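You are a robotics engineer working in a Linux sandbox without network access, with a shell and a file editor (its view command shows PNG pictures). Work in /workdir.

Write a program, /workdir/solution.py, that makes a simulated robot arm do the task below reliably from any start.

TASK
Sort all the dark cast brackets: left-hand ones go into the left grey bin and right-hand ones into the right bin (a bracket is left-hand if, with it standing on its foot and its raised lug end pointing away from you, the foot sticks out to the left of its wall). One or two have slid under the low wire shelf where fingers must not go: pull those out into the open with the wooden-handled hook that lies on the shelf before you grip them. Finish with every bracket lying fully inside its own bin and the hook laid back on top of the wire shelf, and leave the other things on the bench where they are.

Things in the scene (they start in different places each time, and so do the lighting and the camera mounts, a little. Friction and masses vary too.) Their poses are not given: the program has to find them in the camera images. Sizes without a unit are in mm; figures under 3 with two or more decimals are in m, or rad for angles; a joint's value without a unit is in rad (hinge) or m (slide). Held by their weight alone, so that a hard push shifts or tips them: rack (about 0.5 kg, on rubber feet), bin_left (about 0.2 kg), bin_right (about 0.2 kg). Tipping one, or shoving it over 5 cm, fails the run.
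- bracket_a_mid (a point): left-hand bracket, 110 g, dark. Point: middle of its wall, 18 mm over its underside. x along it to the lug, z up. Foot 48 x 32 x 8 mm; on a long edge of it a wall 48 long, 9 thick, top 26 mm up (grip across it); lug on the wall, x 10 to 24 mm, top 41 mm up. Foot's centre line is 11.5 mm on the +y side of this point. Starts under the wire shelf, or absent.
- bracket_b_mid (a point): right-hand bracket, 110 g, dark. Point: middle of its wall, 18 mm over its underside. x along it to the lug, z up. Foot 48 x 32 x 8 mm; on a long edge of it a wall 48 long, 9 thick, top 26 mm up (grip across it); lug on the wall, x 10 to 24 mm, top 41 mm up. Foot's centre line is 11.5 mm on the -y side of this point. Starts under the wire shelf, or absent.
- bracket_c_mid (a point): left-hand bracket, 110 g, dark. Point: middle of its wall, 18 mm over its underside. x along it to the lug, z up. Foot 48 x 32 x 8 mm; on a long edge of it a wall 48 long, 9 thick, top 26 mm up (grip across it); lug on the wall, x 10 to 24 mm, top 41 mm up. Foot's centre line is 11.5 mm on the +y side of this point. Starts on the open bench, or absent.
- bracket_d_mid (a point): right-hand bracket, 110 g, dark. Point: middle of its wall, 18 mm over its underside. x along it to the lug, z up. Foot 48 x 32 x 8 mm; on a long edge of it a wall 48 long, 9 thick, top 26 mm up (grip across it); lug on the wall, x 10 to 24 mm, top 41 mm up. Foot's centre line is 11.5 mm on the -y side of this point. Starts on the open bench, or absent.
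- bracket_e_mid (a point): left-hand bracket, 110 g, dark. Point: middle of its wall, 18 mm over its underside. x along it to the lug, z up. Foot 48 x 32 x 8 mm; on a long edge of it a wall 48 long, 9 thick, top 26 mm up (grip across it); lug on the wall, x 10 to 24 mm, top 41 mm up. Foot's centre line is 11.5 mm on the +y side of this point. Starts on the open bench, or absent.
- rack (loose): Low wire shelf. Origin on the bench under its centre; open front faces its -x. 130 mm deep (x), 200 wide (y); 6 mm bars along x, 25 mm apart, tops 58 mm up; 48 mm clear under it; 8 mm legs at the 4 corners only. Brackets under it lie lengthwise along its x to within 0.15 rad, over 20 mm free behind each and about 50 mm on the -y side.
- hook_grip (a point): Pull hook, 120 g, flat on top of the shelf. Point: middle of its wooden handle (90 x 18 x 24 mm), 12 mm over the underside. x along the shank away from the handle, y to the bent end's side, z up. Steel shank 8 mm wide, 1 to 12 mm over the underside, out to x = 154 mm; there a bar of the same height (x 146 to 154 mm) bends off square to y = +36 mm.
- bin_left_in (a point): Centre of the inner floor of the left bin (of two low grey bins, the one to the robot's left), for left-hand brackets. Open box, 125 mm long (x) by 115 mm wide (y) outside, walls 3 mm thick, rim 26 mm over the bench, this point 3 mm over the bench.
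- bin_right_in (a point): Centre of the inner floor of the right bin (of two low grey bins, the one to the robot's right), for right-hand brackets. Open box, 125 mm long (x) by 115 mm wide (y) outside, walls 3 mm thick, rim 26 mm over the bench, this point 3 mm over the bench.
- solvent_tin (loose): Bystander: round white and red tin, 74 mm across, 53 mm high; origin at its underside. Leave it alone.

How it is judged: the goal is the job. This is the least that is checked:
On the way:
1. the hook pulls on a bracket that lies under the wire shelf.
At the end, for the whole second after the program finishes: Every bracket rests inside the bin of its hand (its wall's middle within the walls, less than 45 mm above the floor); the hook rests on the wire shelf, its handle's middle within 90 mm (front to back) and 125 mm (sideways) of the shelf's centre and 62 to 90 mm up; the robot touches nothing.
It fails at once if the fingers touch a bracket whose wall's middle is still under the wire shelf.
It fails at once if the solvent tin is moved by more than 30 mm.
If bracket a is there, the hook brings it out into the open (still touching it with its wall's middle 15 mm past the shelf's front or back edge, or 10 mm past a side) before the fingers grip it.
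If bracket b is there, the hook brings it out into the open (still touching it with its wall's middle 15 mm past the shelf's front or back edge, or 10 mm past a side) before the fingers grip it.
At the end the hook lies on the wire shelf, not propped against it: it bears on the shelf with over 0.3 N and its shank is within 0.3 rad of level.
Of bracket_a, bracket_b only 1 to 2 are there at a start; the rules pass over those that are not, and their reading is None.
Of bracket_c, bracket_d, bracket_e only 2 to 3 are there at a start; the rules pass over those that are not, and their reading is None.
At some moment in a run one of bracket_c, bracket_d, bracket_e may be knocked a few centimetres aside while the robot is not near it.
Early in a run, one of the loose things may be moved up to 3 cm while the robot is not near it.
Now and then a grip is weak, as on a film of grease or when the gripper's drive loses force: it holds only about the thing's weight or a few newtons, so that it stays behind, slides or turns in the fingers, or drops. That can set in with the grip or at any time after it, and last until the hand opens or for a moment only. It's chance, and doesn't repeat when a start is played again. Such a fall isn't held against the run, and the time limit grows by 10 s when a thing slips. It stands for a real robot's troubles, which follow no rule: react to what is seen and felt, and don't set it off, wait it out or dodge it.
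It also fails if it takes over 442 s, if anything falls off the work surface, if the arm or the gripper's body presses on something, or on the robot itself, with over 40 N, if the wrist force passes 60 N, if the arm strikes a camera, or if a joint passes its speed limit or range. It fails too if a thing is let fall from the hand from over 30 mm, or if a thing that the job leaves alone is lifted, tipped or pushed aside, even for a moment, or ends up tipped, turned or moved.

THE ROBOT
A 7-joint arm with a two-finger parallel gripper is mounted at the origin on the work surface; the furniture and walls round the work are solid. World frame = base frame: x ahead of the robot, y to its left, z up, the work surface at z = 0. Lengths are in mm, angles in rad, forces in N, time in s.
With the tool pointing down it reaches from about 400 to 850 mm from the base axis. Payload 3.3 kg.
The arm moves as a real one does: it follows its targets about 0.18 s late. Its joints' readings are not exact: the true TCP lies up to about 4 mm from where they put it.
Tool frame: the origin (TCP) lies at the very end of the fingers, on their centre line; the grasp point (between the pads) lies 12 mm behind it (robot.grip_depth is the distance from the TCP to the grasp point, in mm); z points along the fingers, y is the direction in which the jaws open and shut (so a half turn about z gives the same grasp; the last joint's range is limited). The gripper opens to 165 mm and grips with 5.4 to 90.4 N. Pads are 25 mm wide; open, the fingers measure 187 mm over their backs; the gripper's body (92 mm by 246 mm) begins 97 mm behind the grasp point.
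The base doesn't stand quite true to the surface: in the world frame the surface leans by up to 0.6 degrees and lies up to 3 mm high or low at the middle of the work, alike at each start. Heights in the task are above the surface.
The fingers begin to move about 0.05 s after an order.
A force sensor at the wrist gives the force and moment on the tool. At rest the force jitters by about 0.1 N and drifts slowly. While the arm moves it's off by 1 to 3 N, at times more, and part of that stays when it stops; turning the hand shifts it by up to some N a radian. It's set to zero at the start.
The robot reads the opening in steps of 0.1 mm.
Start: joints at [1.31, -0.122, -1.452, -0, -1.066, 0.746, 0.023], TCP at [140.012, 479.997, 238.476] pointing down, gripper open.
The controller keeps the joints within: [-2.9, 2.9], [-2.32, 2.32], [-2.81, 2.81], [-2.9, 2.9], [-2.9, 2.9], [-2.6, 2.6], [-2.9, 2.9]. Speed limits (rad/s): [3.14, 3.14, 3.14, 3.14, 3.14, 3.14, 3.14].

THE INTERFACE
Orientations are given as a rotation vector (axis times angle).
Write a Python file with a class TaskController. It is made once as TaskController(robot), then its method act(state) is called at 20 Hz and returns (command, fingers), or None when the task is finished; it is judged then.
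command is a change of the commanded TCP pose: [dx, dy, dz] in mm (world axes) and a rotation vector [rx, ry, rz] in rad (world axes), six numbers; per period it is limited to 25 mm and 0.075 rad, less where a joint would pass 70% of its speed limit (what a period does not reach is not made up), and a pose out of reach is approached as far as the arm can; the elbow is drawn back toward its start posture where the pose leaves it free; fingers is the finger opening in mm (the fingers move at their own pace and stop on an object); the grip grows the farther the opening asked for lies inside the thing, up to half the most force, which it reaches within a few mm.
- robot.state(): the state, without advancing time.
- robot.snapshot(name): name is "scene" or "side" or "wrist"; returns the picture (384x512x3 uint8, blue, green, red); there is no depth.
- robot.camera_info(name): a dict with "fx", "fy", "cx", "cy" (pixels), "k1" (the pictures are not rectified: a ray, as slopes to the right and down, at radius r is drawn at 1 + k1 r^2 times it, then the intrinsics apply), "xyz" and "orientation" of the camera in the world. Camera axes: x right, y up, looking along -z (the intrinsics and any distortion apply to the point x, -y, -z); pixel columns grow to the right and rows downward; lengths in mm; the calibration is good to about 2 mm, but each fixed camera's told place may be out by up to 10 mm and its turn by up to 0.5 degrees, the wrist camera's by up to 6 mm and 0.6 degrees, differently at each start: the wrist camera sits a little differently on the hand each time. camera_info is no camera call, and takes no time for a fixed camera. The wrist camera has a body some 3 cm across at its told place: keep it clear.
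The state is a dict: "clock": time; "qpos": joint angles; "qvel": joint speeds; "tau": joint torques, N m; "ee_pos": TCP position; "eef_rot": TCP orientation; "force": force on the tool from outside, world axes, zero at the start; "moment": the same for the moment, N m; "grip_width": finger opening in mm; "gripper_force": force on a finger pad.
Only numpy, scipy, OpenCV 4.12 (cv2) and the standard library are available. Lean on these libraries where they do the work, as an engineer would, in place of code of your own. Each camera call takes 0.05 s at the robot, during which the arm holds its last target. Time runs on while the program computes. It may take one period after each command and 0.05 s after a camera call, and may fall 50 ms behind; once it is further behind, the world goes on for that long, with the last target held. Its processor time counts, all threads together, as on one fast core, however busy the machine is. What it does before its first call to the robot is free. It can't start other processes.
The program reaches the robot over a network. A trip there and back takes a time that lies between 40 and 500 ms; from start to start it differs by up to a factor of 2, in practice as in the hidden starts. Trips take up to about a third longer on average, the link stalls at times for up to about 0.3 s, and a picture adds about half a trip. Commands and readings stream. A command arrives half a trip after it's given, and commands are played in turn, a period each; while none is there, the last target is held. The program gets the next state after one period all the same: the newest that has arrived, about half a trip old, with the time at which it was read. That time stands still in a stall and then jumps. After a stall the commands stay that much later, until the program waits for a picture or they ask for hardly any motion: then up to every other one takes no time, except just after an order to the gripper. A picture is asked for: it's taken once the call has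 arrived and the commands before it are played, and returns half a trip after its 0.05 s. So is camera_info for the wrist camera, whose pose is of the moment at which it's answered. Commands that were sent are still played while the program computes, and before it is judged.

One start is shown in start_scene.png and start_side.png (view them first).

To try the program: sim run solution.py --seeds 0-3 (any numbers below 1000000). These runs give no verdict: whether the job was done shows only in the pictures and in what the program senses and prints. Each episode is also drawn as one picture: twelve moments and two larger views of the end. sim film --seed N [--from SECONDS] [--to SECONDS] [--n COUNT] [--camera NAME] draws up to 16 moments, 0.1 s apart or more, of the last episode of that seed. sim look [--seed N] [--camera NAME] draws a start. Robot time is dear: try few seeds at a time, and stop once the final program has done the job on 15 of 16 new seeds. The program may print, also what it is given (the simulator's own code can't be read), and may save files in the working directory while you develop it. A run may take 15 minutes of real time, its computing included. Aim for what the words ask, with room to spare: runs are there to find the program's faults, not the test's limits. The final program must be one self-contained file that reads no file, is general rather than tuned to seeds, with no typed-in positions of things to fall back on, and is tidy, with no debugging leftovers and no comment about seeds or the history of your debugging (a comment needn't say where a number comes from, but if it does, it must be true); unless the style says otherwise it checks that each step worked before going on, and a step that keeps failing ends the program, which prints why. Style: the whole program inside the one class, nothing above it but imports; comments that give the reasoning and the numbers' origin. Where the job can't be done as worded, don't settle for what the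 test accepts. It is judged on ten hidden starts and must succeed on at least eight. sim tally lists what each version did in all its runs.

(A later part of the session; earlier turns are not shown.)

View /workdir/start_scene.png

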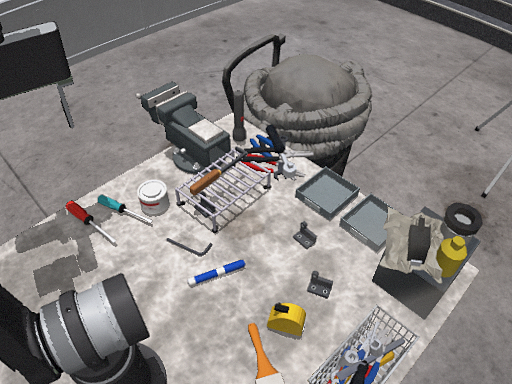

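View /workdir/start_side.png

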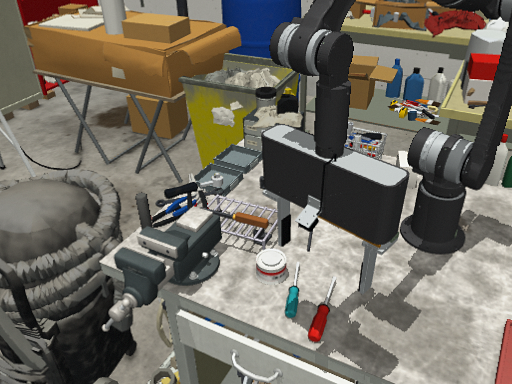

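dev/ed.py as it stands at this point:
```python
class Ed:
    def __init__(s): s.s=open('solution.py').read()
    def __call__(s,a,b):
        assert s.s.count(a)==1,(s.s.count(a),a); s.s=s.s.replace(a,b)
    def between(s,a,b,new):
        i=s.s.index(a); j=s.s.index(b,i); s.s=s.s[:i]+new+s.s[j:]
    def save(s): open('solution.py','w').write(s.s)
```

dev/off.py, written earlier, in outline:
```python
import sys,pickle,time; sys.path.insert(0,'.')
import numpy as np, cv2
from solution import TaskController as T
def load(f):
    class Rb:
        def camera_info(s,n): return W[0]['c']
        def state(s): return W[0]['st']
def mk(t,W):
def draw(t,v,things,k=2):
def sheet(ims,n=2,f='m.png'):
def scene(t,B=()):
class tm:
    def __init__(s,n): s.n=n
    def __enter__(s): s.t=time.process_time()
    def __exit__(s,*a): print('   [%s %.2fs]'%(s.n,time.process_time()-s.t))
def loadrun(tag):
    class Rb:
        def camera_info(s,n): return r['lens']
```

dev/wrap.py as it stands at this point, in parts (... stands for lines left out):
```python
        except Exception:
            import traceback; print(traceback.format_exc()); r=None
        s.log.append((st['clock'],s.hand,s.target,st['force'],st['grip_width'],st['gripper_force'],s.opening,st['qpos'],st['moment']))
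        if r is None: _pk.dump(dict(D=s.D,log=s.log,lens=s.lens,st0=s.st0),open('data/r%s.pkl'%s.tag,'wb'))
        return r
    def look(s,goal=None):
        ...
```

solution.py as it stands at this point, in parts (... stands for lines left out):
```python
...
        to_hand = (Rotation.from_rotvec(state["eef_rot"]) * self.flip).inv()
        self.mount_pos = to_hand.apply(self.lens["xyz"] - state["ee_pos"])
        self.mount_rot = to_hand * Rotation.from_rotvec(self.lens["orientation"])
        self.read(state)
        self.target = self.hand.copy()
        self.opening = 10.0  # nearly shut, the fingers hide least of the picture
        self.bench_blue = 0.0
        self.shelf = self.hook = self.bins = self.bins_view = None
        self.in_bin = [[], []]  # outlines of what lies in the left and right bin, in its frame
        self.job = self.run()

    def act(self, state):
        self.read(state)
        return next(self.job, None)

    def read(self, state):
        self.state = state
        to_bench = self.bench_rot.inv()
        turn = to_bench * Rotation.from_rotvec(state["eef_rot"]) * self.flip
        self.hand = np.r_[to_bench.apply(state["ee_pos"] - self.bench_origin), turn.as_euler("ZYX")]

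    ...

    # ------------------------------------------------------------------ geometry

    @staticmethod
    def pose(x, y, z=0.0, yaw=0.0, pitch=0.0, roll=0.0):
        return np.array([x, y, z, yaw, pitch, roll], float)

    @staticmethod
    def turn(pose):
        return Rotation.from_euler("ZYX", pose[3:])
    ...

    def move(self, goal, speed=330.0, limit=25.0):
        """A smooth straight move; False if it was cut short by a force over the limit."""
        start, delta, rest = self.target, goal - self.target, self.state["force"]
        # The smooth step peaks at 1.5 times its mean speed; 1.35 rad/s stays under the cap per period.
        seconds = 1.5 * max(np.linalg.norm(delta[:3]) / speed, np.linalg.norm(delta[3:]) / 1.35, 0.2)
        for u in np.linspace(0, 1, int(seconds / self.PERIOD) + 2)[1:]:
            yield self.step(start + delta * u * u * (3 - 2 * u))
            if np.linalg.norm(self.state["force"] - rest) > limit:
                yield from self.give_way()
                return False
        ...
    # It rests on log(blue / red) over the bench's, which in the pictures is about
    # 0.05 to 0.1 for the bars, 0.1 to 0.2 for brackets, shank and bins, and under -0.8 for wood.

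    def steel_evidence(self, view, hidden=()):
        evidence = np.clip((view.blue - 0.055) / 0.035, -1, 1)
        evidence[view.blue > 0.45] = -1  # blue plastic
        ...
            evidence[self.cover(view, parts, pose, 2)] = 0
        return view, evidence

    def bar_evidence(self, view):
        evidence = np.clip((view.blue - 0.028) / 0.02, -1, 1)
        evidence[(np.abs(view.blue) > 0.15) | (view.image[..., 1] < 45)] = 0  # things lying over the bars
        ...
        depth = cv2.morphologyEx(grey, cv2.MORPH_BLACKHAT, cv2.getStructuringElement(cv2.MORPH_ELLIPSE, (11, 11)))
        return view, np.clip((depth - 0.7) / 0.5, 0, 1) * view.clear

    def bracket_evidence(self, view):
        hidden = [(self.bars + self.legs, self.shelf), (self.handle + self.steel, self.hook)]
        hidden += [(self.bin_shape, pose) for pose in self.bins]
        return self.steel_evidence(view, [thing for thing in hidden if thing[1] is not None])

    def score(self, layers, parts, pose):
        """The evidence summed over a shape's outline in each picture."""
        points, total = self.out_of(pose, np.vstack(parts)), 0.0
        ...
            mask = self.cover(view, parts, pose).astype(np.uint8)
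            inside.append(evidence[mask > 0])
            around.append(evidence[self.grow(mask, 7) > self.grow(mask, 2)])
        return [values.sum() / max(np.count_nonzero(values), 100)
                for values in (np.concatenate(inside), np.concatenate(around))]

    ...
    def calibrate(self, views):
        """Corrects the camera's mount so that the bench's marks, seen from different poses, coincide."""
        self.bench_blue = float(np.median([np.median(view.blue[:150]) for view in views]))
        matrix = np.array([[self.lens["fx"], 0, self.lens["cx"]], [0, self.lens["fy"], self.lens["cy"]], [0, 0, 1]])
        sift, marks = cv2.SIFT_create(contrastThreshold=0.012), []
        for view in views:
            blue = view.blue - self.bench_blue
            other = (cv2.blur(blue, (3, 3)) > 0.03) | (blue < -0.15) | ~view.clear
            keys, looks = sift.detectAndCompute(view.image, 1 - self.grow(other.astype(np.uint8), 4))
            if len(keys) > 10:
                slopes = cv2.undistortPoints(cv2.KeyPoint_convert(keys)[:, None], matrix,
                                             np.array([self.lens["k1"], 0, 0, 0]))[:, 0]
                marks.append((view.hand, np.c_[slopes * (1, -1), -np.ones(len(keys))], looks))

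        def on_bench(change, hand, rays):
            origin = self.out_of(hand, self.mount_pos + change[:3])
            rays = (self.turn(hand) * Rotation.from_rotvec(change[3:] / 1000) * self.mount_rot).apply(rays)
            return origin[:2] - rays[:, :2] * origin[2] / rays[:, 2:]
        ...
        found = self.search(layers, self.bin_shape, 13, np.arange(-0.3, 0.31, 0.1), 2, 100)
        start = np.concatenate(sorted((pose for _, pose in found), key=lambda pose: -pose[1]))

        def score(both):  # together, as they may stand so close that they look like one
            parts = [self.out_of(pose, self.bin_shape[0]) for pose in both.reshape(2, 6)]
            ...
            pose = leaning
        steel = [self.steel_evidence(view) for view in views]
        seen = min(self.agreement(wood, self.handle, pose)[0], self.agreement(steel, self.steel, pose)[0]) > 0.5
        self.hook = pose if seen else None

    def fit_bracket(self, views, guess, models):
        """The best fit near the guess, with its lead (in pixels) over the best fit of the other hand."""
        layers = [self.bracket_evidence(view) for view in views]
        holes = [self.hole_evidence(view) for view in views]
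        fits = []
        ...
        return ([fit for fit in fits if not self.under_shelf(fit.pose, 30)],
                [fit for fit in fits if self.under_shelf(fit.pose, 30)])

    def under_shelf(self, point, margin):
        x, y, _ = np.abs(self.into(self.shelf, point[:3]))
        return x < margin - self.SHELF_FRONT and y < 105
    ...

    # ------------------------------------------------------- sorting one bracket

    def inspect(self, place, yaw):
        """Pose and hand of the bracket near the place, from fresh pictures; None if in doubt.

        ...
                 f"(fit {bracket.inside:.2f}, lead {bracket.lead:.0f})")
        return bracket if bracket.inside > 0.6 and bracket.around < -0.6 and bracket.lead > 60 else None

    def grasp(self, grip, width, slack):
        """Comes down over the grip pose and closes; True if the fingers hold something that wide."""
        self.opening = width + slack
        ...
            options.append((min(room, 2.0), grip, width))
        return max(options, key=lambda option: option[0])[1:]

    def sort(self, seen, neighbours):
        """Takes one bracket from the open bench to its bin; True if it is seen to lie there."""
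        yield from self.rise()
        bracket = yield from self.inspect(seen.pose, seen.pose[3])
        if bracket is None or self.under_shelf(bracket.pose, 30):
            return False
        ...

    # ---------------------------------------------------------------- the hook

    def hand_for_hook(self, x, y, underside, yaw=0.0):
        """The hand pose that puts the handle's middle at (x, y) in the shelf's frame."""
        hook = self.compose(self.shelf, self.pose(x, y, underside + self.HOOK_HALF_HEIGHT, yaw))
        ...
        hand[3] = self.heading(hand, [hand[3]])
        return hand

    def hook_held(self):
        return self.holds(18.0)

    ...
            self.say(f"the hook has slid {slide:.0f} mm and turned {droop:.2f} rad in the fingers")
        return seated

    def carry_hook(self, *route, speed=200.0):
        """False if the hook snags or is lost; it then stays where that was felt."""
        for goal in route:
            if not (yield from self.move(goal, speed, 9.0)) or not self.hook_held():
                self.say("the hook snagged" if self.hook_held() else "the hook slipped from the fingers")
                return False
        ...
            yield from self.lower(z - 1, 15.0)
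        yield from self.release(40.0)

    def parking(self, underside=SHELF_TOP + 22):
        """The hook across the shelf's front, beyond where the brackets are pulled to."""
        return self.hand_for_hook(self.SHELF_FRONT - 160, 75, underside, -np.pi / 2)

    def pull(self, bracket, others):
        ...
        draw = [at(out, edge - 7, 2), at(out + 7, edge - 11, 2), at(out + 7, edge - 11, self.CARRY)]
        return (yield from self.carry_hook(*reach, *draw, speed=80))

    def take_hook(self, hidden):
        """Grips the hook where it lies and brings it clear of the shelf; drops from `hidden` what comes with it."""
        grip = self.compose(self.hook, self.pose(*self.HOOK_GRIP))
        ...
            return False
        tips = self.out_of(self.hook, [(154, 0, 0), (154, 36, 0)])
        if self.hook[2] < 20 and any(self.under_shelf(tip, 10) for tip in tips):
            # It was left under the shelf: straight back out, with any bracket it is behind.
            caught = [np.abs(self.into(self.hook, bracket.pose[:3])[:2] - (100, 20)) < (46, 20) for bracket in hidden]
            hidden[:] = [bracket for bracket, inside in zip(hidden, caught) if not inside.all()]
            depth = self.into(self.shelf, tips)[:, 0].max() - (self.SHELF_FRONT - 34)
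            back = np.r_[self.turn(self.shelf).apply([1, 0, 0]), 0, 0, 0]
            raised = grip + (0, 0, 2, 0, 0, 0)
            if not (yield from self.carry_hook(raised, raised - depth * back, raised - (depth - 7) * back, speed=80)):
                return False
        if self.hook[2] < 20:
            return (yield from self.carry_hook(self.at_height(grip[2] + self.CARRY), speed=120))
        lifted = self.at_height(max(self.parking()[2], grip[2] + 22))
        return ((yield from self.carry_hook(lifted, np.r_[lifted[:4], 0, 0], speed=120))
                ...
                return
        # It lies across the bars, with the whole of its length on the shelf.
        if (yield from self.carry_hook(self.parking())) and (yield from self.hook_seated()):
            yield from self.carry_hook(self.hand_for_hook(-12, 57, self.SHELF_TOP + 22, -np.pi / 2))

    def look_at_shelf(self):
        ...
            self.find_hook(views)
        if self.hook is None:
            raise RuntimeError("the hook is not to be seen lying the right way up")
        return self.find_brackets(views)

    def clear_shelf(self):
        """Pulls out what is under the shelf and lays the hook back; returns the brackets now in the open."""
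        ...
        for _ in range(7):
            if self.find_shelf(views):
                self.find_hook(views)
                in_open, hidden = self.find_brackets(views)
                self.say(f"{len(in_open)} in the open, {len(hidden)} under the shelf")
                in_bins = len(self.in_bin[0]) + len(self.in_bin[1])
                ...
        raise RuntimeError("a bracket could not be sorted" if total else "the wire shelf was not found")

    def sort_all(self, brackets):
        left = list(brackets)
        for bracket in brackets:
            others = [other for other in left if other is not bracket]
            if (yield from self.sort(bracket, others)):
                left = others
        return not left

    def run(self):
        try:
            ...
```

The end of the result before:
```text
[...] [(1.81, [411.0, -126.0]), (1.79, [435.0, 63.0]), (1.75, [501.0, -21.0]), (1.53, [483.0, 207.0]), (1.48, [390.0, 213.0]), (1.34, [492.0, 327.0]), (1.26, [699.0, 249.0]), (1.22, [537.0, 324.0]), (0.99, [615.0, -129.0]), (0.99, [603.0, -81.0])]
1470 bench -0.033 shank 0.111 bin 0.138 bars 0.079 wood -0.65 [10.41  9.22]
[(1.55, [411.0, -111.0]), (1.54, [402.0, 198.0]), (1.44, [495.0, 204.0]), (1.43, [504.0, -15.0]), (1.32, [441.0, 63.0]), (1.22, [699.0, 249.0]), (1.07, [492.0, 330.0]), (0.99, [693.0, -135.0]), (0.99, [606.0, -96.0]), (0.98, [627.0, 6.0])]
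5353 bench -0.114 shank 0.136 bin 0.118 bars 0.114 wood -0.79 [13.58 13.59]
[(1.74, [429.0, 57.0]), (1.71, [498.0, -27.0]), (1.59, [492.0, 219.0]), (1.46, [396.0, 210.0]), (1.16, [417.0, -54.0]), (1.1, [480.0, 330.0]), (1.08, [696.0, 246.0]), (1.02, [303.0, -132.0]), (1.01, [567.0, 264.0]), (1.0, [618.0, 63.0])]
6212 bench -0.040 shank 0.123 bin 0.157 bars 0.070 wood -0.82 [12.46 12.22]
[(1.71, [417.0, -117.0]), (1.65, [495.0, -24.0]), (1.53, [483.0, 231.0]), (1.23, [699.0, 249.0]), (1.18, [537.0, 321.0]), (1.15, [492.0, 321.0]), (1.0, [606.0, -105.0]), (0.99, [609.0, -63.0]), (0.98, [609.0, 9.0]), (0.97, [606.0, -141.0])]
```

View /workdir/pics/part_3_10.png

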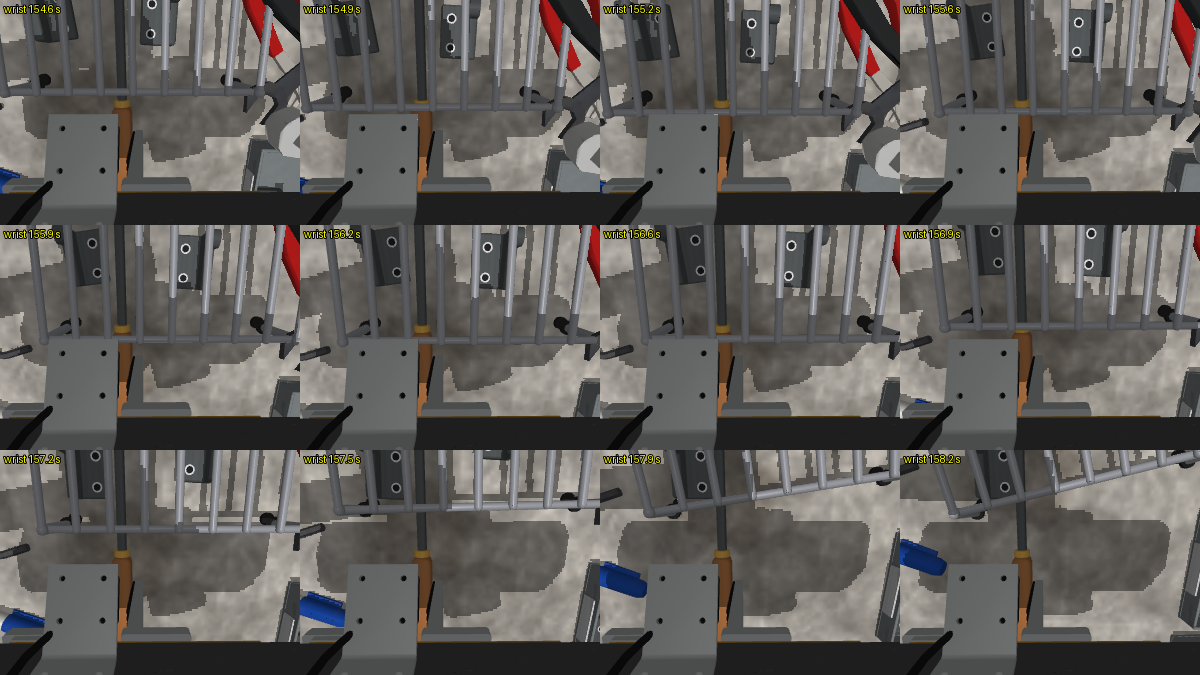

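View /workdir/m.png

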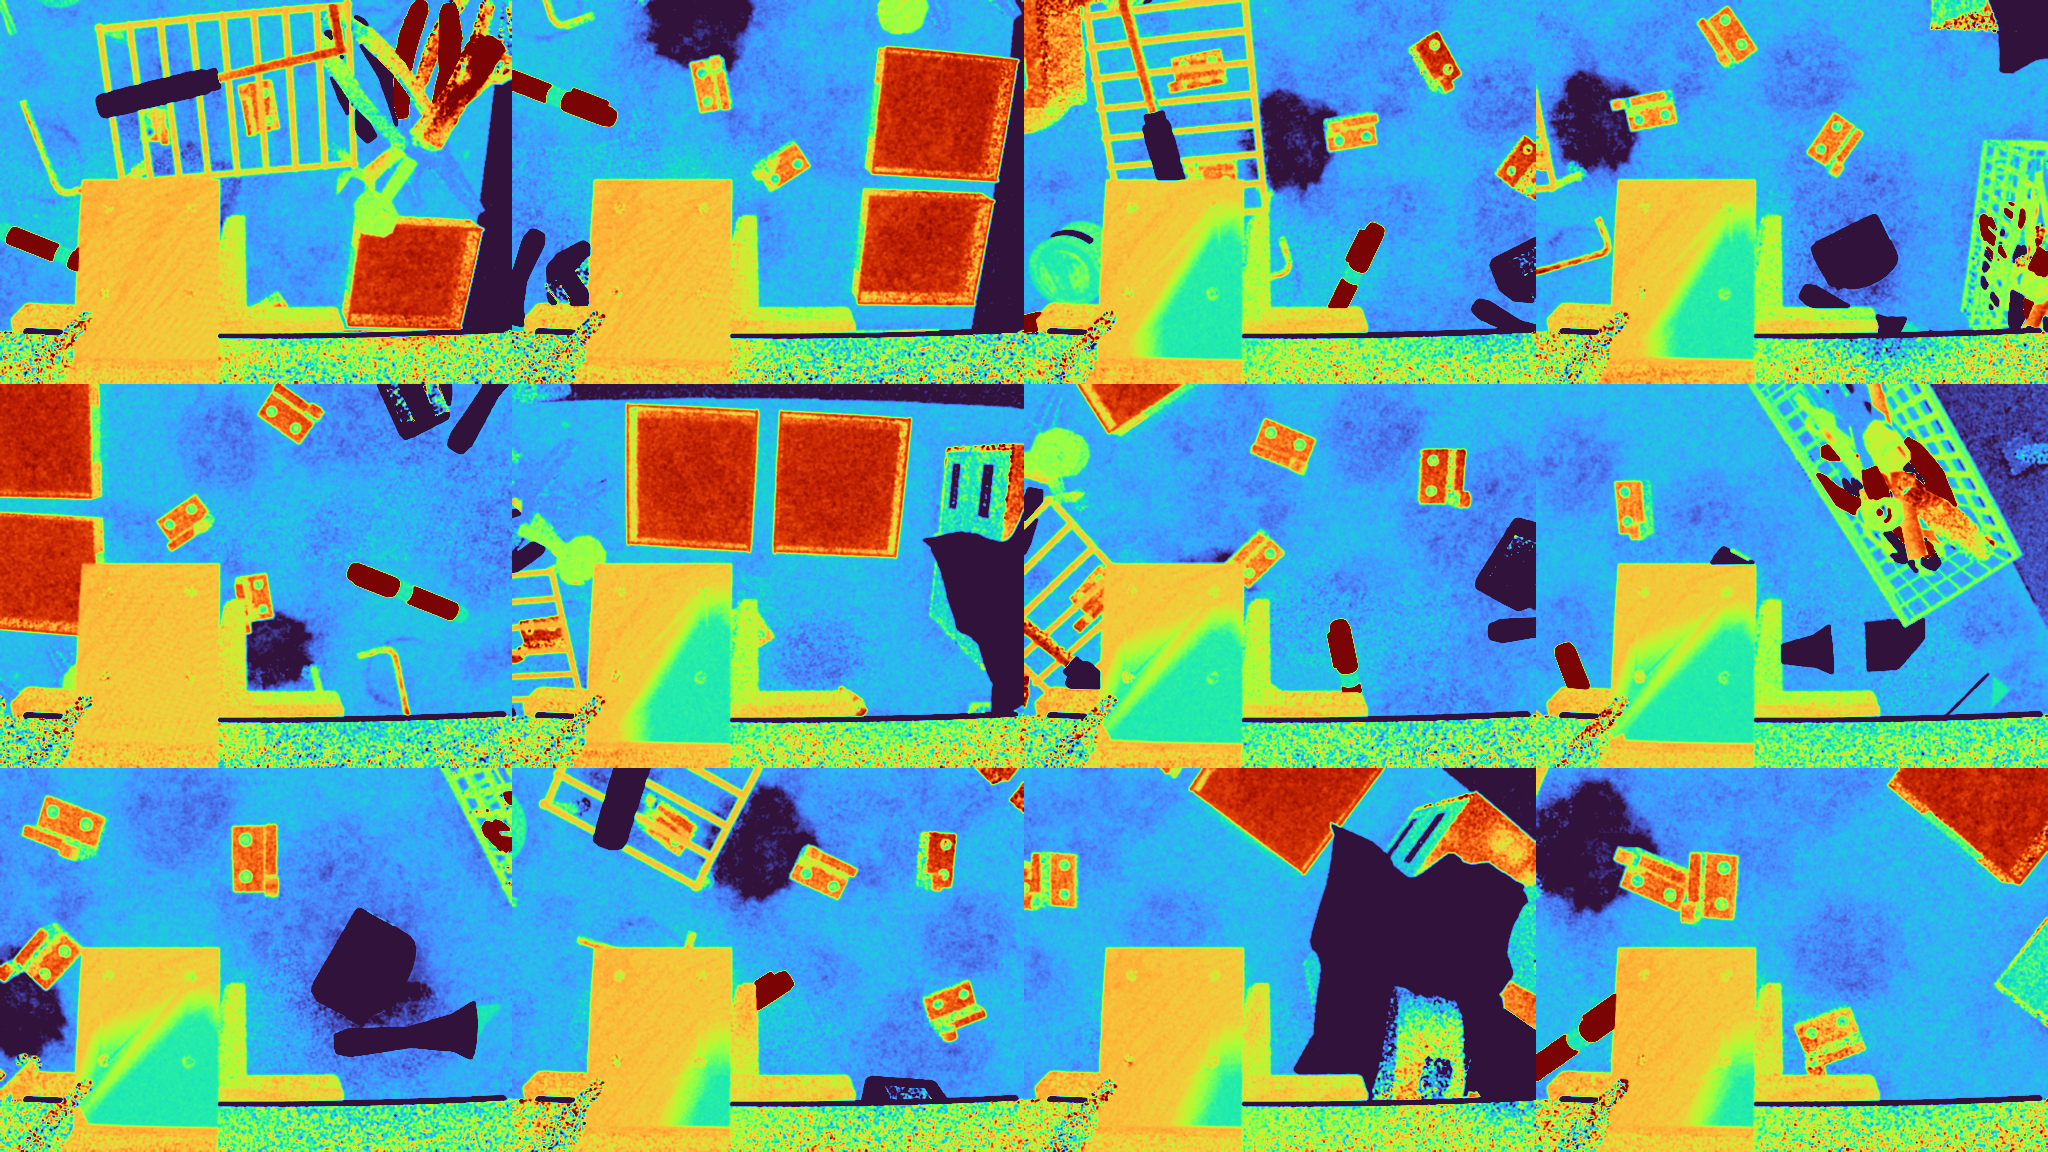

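```bash
cd /workdir; python3 - <<'E'
import sys; sys.path.insert(0,'dev')
from ed import Ed
rep=Ed()
rep('''        self.read(state)
        self.target = self.hand.copy()''','''        self.force = np.zeros(3)
        self.read(state)
        self.target = self.hand.copy()''')
rep('''        self.bench_blue = 0.0
''','''        self.bench_blue, self.steel_blue = 0.0, 0.12  # both are measured in the first pictures
''')
rep('''        self.state = state
''','''        self.state = state
        self.force = 0.6 * self.force + 0.4 * state["force"]  # evens out the spikes while moving
''')
rep('''start, delta, rest = self.target, goal - self.target, self.state["force"]''','''start, delta, rest = self.target, goal - self.target, self.force''')
rep('''np.linalg.norm(self.state["force"] - rest) > limit''','''np.linalg.norm(self.force - rest) > limit''')
rep('''    @staticmethod
    def fill(''','''    def rays(self, pixels):
        """Directions of pixels in the camera's frame."""
        lens = self.lens
        matrix = np.array([[lens["fx"], 0, lens["cx"]], [0, lens["fy"], lens["cy"]], [0, 0, 1]])
        slopes = cv2.undistortPoints(pixels[:, None], matrix, np.array([lens["k1"], 0, 0, 0]))[:, 0]
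        return np.c_[slopes * (1, -1), -np.ones(len(slopes))]

    @staticmethod
    def fill(''')
rep('''        matrix = np.array([[self.lens["fx"], 0, self.lens["cx"]], [0, self.lens["fy"], self.lens["cy"]], [0, 0, 1]])
''','')
rep.between("                slopes = cv2.undistortPoints(cv2.KeyPoint","\n        def on_bench",'''                marks.append((view.hand, self.rays(cv2.KeyPoint_convert(keys)), looks))
''')
rep.between("    def steel_evidence","    def bar_evidence",'''    def steel_evidence(self, view):
        evidence = np.clip((view.blue / self.steel_blue - 0.38) / 0.2, -1, 1)
        evidence[view.blue > 0.45] = -1  # blue plastic
        return view, evidence * view.clear

    def overrule(self, layers, things, value):
        """The same evidence, but with this value where the things, as (shape, pose), show."""
        parts = [self.out_of(pose, part) for shape, pose in things if pose is not None for part in shape]
        if not parts:
            return layers
        return [(view, np.where(self.cover(view, parts, np.zeros(6), 2), np.float32(value), evidence))
                for view, evidence in layers]

''')
rep.between("    def bracket_evidence","    def score(","")
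rep('''        return [values.sum() / max(np.count_nonzero(values), 100)''','''        return [values.sum() / max(np.count_nonzero(values), 400)''')
rep('''        self.hook = pose if seen else None
''','''        self.hook = pose if seen else None
        if seen:  # the shank has the brackets' colour, whose strength depends on the light
            shank = np.concatenate([view.blue[self.cover(view, self.steel, pose) & view.clear] for view in views])
            self.steel_blue = float(np.clip(np.median(shank), 0.08, 0.18))
''')
rep.between("    def fit_bracket","    def under_shelf",'''    def hole_pairs(self, holes):
        """Poses midway between, and in line with, two holes that lie 26 mm apart at a foot's height."""
        spots = []
        for view, evidence in holes:
            _, _, stats, centres = cv2.connectedComponentsWithStats((evidence > 0.5).astype(np.uint8))
            steel = cv2.blur(self.steel_evidence(view)[1], (15, 15))[tuple(centres[1:, ::-1].astype(int).T)]
            centres = centres[1:][(stats[1:, 4] >= 4) & (stats[1:, 4] < 100) & (steel > 0)]
            if len(centres):
                rays = self.rays(centres) @ view.rot.T
                spots += list(view.pos + rays * (8.5 - view.pos[2]) / rays[:, 2:])
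        pairs = []
        for a, b in itertools.combinations(spots, 2):
            middle, (dx, dy, _) = (a + b)[:2] / 2, b - a
            if abs(np.hypot(dx, dy) - 26) < 2 and all(np.linalg.norm(middle - pair[:2]) > 5 for pair in pairs):
                pairs.append(self.pose(*middle, 0, np.arctan2(dy, dx)))
        return pairs

    def starts_at_holes(self, pair):
        """The four ways in which a standing bracket can have its holes there."""
        return [(model, self.compose(pair + (0, 0, 0, end, 0, 0), self.pose(*-np.vstack(model.holes).mean(0)[:2])))
                for model in self.bracket_models if model.standing for end in (0, np.pi)]

    def starts_at_blob(self, layers, blob):
        """For each way of resting, the two turns that best cover a patch of bracket colour."""
        starts = []
        for model in self.bracket_models:
            if model.standing or not self.under_shelf(blob, 0):
                corners = np.vstack(model.parts)[:, :2]
                centred = self.pose(*-(corners.min(0) + corners.max(0)) / 2)
                poses = [self.compose(self.pose(*blob[:2], 0, yaw), centred) for yaw in np.arange(20) * np.pi / 10]
                values = np.array([self.score(layers, model.parts, pose) for pose in poses])
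                peaks = np.flatnonzero((values >= np.roll(values, 1)) & (values >= np.roll(values, -1)))
                starts += [(model, poses[k]) for k in peaks[np.argsort(-values[peaks])][:2]]
        return starts

    def fit_bracket(self, layers, holes, starts):
        """The best fit from these starts, with its lead (in pixels) over the best fit of the other hand."""
        fits = []
        for model, start in starts:
            def score(pose):  # the holes are small but tell the foot's side, hence their weight
                return self.score(layers, model.parts, pose) + 3 * model.standing * self.score(holes, model.holes, pose)

            fits.append((*self.refine(score, start, [2, 2, 0, 0.08, 0, 0]), model))
        fits.sort(key=lambda fit: -fit[0])
        value, pose, model = fits[0]
        rival = next(fit[0] for fit in fits if fit[2].side != model.side)
        inside, around = self.agreement(layers, model.parts, pose)
        return SimpleNamespace(pose=pose, model=model, value=value, lead=value - rival, inside=inside, around=around,
                               starts=[(fit[2], fit[1]) for fit in fits])

    def find_brackets(self, views, near=None):
        """The brackets outside the bins, or only those near a place.

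        A pair of holes gives away a standing one, even if it touches another. Whatever
        is left of their colour may be one that has toppled or whose holes are hidden.
        """
        bins = [(self.bin_shape, pose) for pose in self.bins]
        layers = self.overrule([self.steel_evidence(view) for view in views],
                               [(self.bars + self.legs, self.shelf), (self.handle + self.steel, self.hook), *bins], 0)
        holes = self.overrule([self.hole_evidence(view) for view in views], bins, 0)
        found = []

        def shapes(brackets):
            return [(bracket.model.parts, bracket.pose) for bracket in brackets]

        def possible(place):  # behind and beside the shelf there is only clutter of the same colour
            return ((self.under_shelf(place, 0) or self.into(self.shelf, place[:3])[0] < self.SHELF_FRONT)
                    and (near is None or np.linalg.norm(place[:2] - near[:2]) < 110))

        def accept(fit):
            hulls = [cv2.convexHull(self.outline(bracket, np.zeros(6)).astype(np.float32)) for bracket in (fit, *found)]
            if fit.inside > 0.5 and all(cv2.intersectConvexConvex(hulls[0], hull)[0] < 250 for hull in hulls[1:]):
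                found.append(fit)

        options = [self.starts_at_holes(pair) for pair in self.hole_pairs(holes) if possible(pair)]
        fits = [self.fit_bracket(layers, holes, starts) for starts in options
                if max(self.score(layers, model.parts, pose) for model, pose in starts) > 200]
        for fit in sorted(fits, key=lambda fit: -fit.value):
            accept(fit)
        patch = [self.box((-23, 23), (-16, 16), [0])]
        rest = self.overrule(layers, shapes(found) + bins, -1)
        for contrast, blob in self.search(rest, patch, 14, np.arange(8) * np.pi / 8, 8, 36):
            if contrast > 0.75 and possible(blob):
                rest = self.overrule(layers, shapes(found), 0)
                fit = self.fit_bracket(rest, holes, self.starts_at_blob(rest, blob))
                if fit.around < -0.6:
                    accept(fit)
        for k, fit in enumerate(found):  # a close neighbour must not be taken for the lug
            close = [other for other in found if 0 < np.linalg.norm(other.pose[:2] - fit.pose[:2]) < 75]
            if close:
                found[k] = self.fit_bracket(self.overrule(layers, shapes(close), 0), holes, fit.starts)
        return found

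    def open_and_hidden(self, views):
        """The brackets in the open, and those under the shelf or too near it for the fingers."""
        found = self.find_brackets(views)
        return ([bracket for bracket in found if not self.under_shelf(bracket.pose, 30)],
                [bracket for bracket in found if self.under_shelf(bracket.pose, 30)])

''')
rep.between("    def inspect(","    def grasp(",'''    def inspect(self, place):
        """The bracket nearest the place, from fresh pictures (None if in doubt), and its neighbours.

        The hand shows in which end the lug stands out at, so it is seen aslant from
        both sides of the wall, and from the ends too if that doesn't decide it.
        """
        def nearest_first():
            return sorted(self.find_brackets(views, place), key=lambda one: np.linalg.norm(one.pose[:2] - place[:2]))

        yaw = self.heading(place, [place[3], place[3] + np.pi])
        nearer = np.sign(self.into(self.pose(*place[:2], 0, yaw), self.target[:3])[1]) or 1.0
        views = [(yield from self.look_at(place, yaw, -140 * nearer))]
        found = nearest_first()
        if found:  # it may have been knocked aside since it was last seen
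            place = found[0].pose
        views.append((yield from self.look_at(place, yaw, 140 * nearer)))
        views.append((yield from self.look_at(place, yaw, 0, 110)))
        found = nearest_first()
        if found and found[0].lead < 120:
            yield from self.rise()
            across = self.heading(place, [yaw + np.pi / 2, yaw - np.pi / 2])
            for left in (140, -140):
                views.append((yield from self.look_at(found[0].pose, across, left)))
            found = nearest_first()
        if not found:
            self.say(f"no bracket made out at {place[:2].round()}")
            return None, []
        bracket = found[0]
        self.say(f"bracket at {bracket.pose[:2].round()}: {('left', 'right')[bracket.model.side]}-hand, "
                 f"{'standing' if bracket.model.standing else 'toppled'} "
                 f"(fit {bracket.inside:.2f}, lead {bracket.lead:.0f})")
        return (bracket if bracket.inside > 0.6 and bracket.lead > 60 else None), found[1:]

''')
rep("def sort(self, seen, neighbours):","def sort(self, seen):")
rep("bracket = yield from self.inspect(seen.pose, seen.pose[3])","bracket, neighbours = yield from self.inspect(seen.pose)")
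rep('''        left = list(brackets)
        for bracket in brackets:
            others = [other for other in left if other is not bracket]
            if (yield from self.sort(bracket, others)):
                left = others
        return not left
''','''        done = True
        for bracket in brackets:
            done &= yield from self.sort(bracket)
        return done
''')
rep("        return self.find_brackets(views)\n","        return self.open_and_hidden(views)\n")
rep("in_open, hidden = self.find_brackets(views)","in_open, hidden = self.open_and_hidden(views)")
# pulling
rep.between("    def hand_for_hook","    def hook_held",'''    def hand_for_hook(self, frame, x, y, underside, yaw=0.0):
        """The hand pose that puts the handle's middle at (x, y) in a frame on the bench."""
        hook = self.compose(frame, self.pose(x, y, underside + self.HOOK_HALF_HEIGHT, yaw))
        hand = self.compose(hook, self.pose(*self.HOOK_GRIP))
        hand[3] = self.heading(hand, [hand[3]])
        return hand

''')
rep("self.hand_for_hook(self.SHELF_FRONT - 160, 75, underside, -np.pi / 2)","self.hand_for_hook(self.shelf, self.SHELF_FRONT - 160, 75, self.SHELF_TOP + 22, -np.pi / 2)")
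rep("def parking(self, underside=SHELF_TOP + 22):","def parking(self):")
rep("self.hand_for_hook(-12, 57,","self.hand_for_hook(self.shelf, -12, 57,")
rep("def carry_hook(self, *route, speed=200.0):","def carry_hook(self, *route, speed=200.0, limit=6.0):")
rep("self.move(goal, speed, 9.0)","self.move(goal, speed, limit)")
rep.between("    def pull(","    def take_hook",'''    def lane(self, bracket, others):
        """The y in the shelf's frame at which the shank goes in on the bracket's -y side.

        The hook spans -4 to +36 mm about its shank. It passes midway between the bracket
        and the next one or the shelf's leg, but no more than 10 mm from the bracket. It
        goes in above the brackets' feet, so it keeps a little nearer a foot than a wall.
        """
        lanes = []
        for parts in (slice(None), slice(1, None)):  # with and without the feet
            bound = max([-88.0] + [self.outline(other, self.shelf, parts)[:, 1].max() for other in others])
            own = self.outline(bracket, self.shelf, parts)[:, 1].min()
            lanes.append(max((own + bound) / 2 - 16, own - 46))
        return lanes[0] + np.clip(lanes[1] - lanes[0], -3, 3)

    def slant(self, y):
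        """The turn from the shelf's x axis that draws something reaching out to y clear of the leg at 92 mm."""
        return np.clip((y - 62) / 100, 0, 0.18)

    def draw(self, goal):
        """Slowly and with a light touch, as about 3 N on a leg is enough to drag the shelf along."""
        yield from self.settle()
        return (yield from self.carry_hook(goal, speed=50, limit=2.6))

    def pull(self, bracket, others):
        """Reaches in beside the bracket, moves the bent end behind it and draws it out."""
        outline, lane = self.outline(bracket, self.shelf), self.lane(bracket, others)
        near, far, slant = outline[:, 0].min(), outline[:, 0].max(), self.slant(outline[:, 1].max())
        slanted = self.shelf + (0, 0, 0, slant, 0, 0)
        outline = self.outline(bracket, slanted)
        # Places are those of the handle's middle: the bent end lies 146 to 154 mm ahead of it.
        behind, beside = outline[:, 0].max() - 146, outline[:, 1].min() - 4
        out = behind - (far - self.SHELF_FRONT + 42) / np.cos(slant)  # leaves it 42 mm clear of the shelf

        def at(frame, x, y, underside):
            hand = self.hand_for_hook(frame, x, y, underside)
            # The fingers, 25 mm wide and 42 mm over their backs, stay outside the shelf.
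            excess = self.into(self.shelf, hand[:3])[0] + 16 + 21 * (frame[3] - self.shelf[3]) - self.SHELF_FRONT
            return self.hand_for_hook(frame, x - max(excess, 0), y, underside)

        outside = (self.shelf, min(near, self.SHELF_FRONT) - 12 - 154, lane)
        if not ((yield from self.carry_hook(at(*outside, self.CARRY))) and (yield from self.hook_seated())):
            return False
        # Touching the bench levels the hook, should it droop by less than the camera can see.
        bench = at(*outside, 0)[2]
        yield from self.go(at(*outside, 12), 100)
        if (yield from self.lower(bench - 1)) > bench + 3:
            self.say("the hook touched down too early")
            return False
        # In above the feet; then down, so that the bent end bears on the foot and can't turn the bracket.
        reach = [at(*outside, 11), at(self.shelf, far + 9 - 146, lane, 11), at(slanted, behind + 8, beside - 8, 11),
                 at(slanted, behind + 8, beside - 8, 2), at(slanted, behind + 8, beside - 2.5, 2)]
        leave = [at(slanted, out + 7, beside - 7, 2), at(slanted, out + 7, beside - 7, self.CARRY)]
        return ((yield from self.carry_hook(*reach, speed=80))
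                and (yield from self.draw(at(slanted, out, beside - 2.5, 2)))
                and (yield from self.carry_hook(*leave, speed=80)))

''')
rep.between("            depth = self.into(self.shelf, tips)","        if self.hook[2] < 20:\n",'''            x, y, _ = self.into(self.shelf, tips).max(0)
            inward = np.r_[self.turn(self.shelf + (0, 0, 0, self.slant(y + 4), 0, 0)).apply([1, 0, 0]), 0, 0, 0]
            raised = grip + (0, 0, 2, 0, 0, 0)
            out = raised - (x - self.SHELF_FRONT + 36) * inward
            if not ((yield from self.carry_hook(raised)) and (yield from self.draw(out))
                    and (yield from self.carry_hook(out + 7 * inward))):
                return False
''')
rep("# It was left under the shelf: straight back out","# It was left under the shelf: back out")
rep.save()
E
python3 - <<'E'
s=open('dev/wrap.py').read()
s=s.replace("if r is None: _pk.dump","if r is None or (st['clock']>420 and not hasattr(s,'sv')): s.sv=1; _pk.dump")
s+='''    def draw(s,g):
        n=len(s.log); r=yield from super().draw(g); F=np.array([l[3] for l in s.log[n:]]); f=F[0]; o=[]
        for x in F: f=.6*f+.4*x; o.append(f)
        o=np.array(o); s.say('  draw force span %s'%np.ptp(o,axis=0).round(1)); return r
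'''
open('dev/wrap.py','w').write(s)
E
cat > dev/t3.py <<'E'
from off import *
def rp(t,vs,near=None,show=False):
    t0=time.process_time(); B=t.find_brackets(vs,near)
    print('  %.0f (%.1fs)'%(vs[-1].t,time.process_time()-t0),' | '.join('%d,%d %s%s in%.2f ar%.2f ld%d'%(*b.pose[:2],'LR'[b.model.side],'' if b.model.standing else 'T%d'%(t.bracket_models.index(b.model)%6),b.inside,b.around,b.lead) for b in B)); return B
if __name__=='__main__':
  for tag in sys.argv[1:]:
    t,V,r=loadrun(tag); t.find_bins(V[5:6]); t.find_shelf(V[:6]); t.find_hook(V[:6]); print(tag,t.steel_blue)
    rp(t,V[:6])
    for i in range(8,len(V)):
        if abs(V[i].hand[2]-110)<2:
            t.hook=V[i].d['hook']; near=t.out_of(V[i].hand,(66,-23,0)); rp(t,V[i-2:i-1],near); B=rp(t,V[i-2:i+1],near)
            if tag=='1470' and 70<V[i].t<80: sheet([draw(t,v,scene(t,B))[:450] for v in V[i-2:i+1]])
        if i>12 and np.linalg.norm(V[i].hand[:3]-(470,150,200))<2: t.find_hook(V[i-3:i+1]); print('survey'); rp(t,V[i-3:i+1])
        if tag=='1470' and V[i].t>110: break
E
python3 dev/t3.py 1470 5353 1382 6212
```

View /workdir/m.png

```text
1470 0.1107136607170105
  24 (7.4s) 501,-10 L in0.61 ar-1.00 ld120 | 406,-114 R in0.71 ar-1.00 ld54 | 444,64 L in0.55 ar-1.00 ld87 | 490,204 R in0.78 ar-1.00 ld21 | 403,196 L in0.88 ar-1.00 ld15
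  31 (0.3s) 406,-114 R in0.71 ar-1.00 ld206
  36 (0.4s) 406,-114 R in0.64 ar-1.00 ld244
  39 (0.3s) 444,63 L in0.70 ar-1.00 ld33 | 501,-10 L in0.52 ar-1.00 ld2
  44 (3.1s) 444,63 L in0.70 ar-0.54 ld85
survey
  55 (3.5s) 454,29 L in0.65 ar-1.00 ld102 | 443,65 L in0.63 ar-1.00 ld36 | 406,-114 R in0.70 ar-1.00 ld65 | 490,203 R in0.74 ar-1.00 ld27 | 404,196 L in0.87 ar-1.00 ld10
  61 (0.2s) 406,-114 R in0.70 ar-1.00 ld214
  67 (0.4s) 406,-114 R in0.64 ar-1.00 ld255
Traceback (most recent call last):
  File "/workdir/dev/t3.py", line 11, in <module>
    t.hook=V[i].d['hook']; near=t.out_of(V[i].hand,(66,-23,0)); rp(t,V[i-2:i-1],near); B=rp(t,V[i-2:i+1],near)
                                                                ~~^^^^^^^^^^^^^^^^^^^
  File "/workdir/dev/t3.py", line 4, in rp
    print('  %.0f (%.1fs)'%(vs[-1].t,time.process_time()-t0),' | '.join('%d,%d %s%s in%.2f ar%.2f ld%d'%(*b.pose[:2],'LR'[b.model.side],'' if b.model.standing else 'T%d'%(t.bracket_models.index(b.model)%6),b.inside,b.around,b.lead) for b in B)); return B
                                                             ~~~~~~~~~~^^^^^^^^^^^^^^^^^^^^^^^^^^^^^^^^^^^^^^^^^^^^^^^^^^^^^^^^^^^^^^^^^^^^^^^^^^^^^^^^^^^^^^^^^^^^^^^^^^^^^^^^^^^^^^^^^^^^^^^^^^^^^^^^^^^^^^^^^^^^^^^^^^^^^^^^^^^^^^^^^^^^^^^^^^^^
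  File "/workdir/dev/t3.py", line 4, in <genexpr>
    print('  %.0f (%.1fs)'%(vs[-1].t,time.process_time()-t0),' | '.join('%d,%d %s%s in%.2f ar%.2f ld%d'%(*b.pose[:2],'LR'[b.model.side],'' if b.model.standing else 'T%d'%(t.bracket_models.index(b.model)%6),b.inside,b.around,b.lead) for b in B)); return B
                                                                                                                                                                           ~~~~~~~~~~~~~~~~~~~~~~^^^^^^^^^
ValueError: The truth value of an array with more than one element is ambiguous. Use a.any() or a.all()
```

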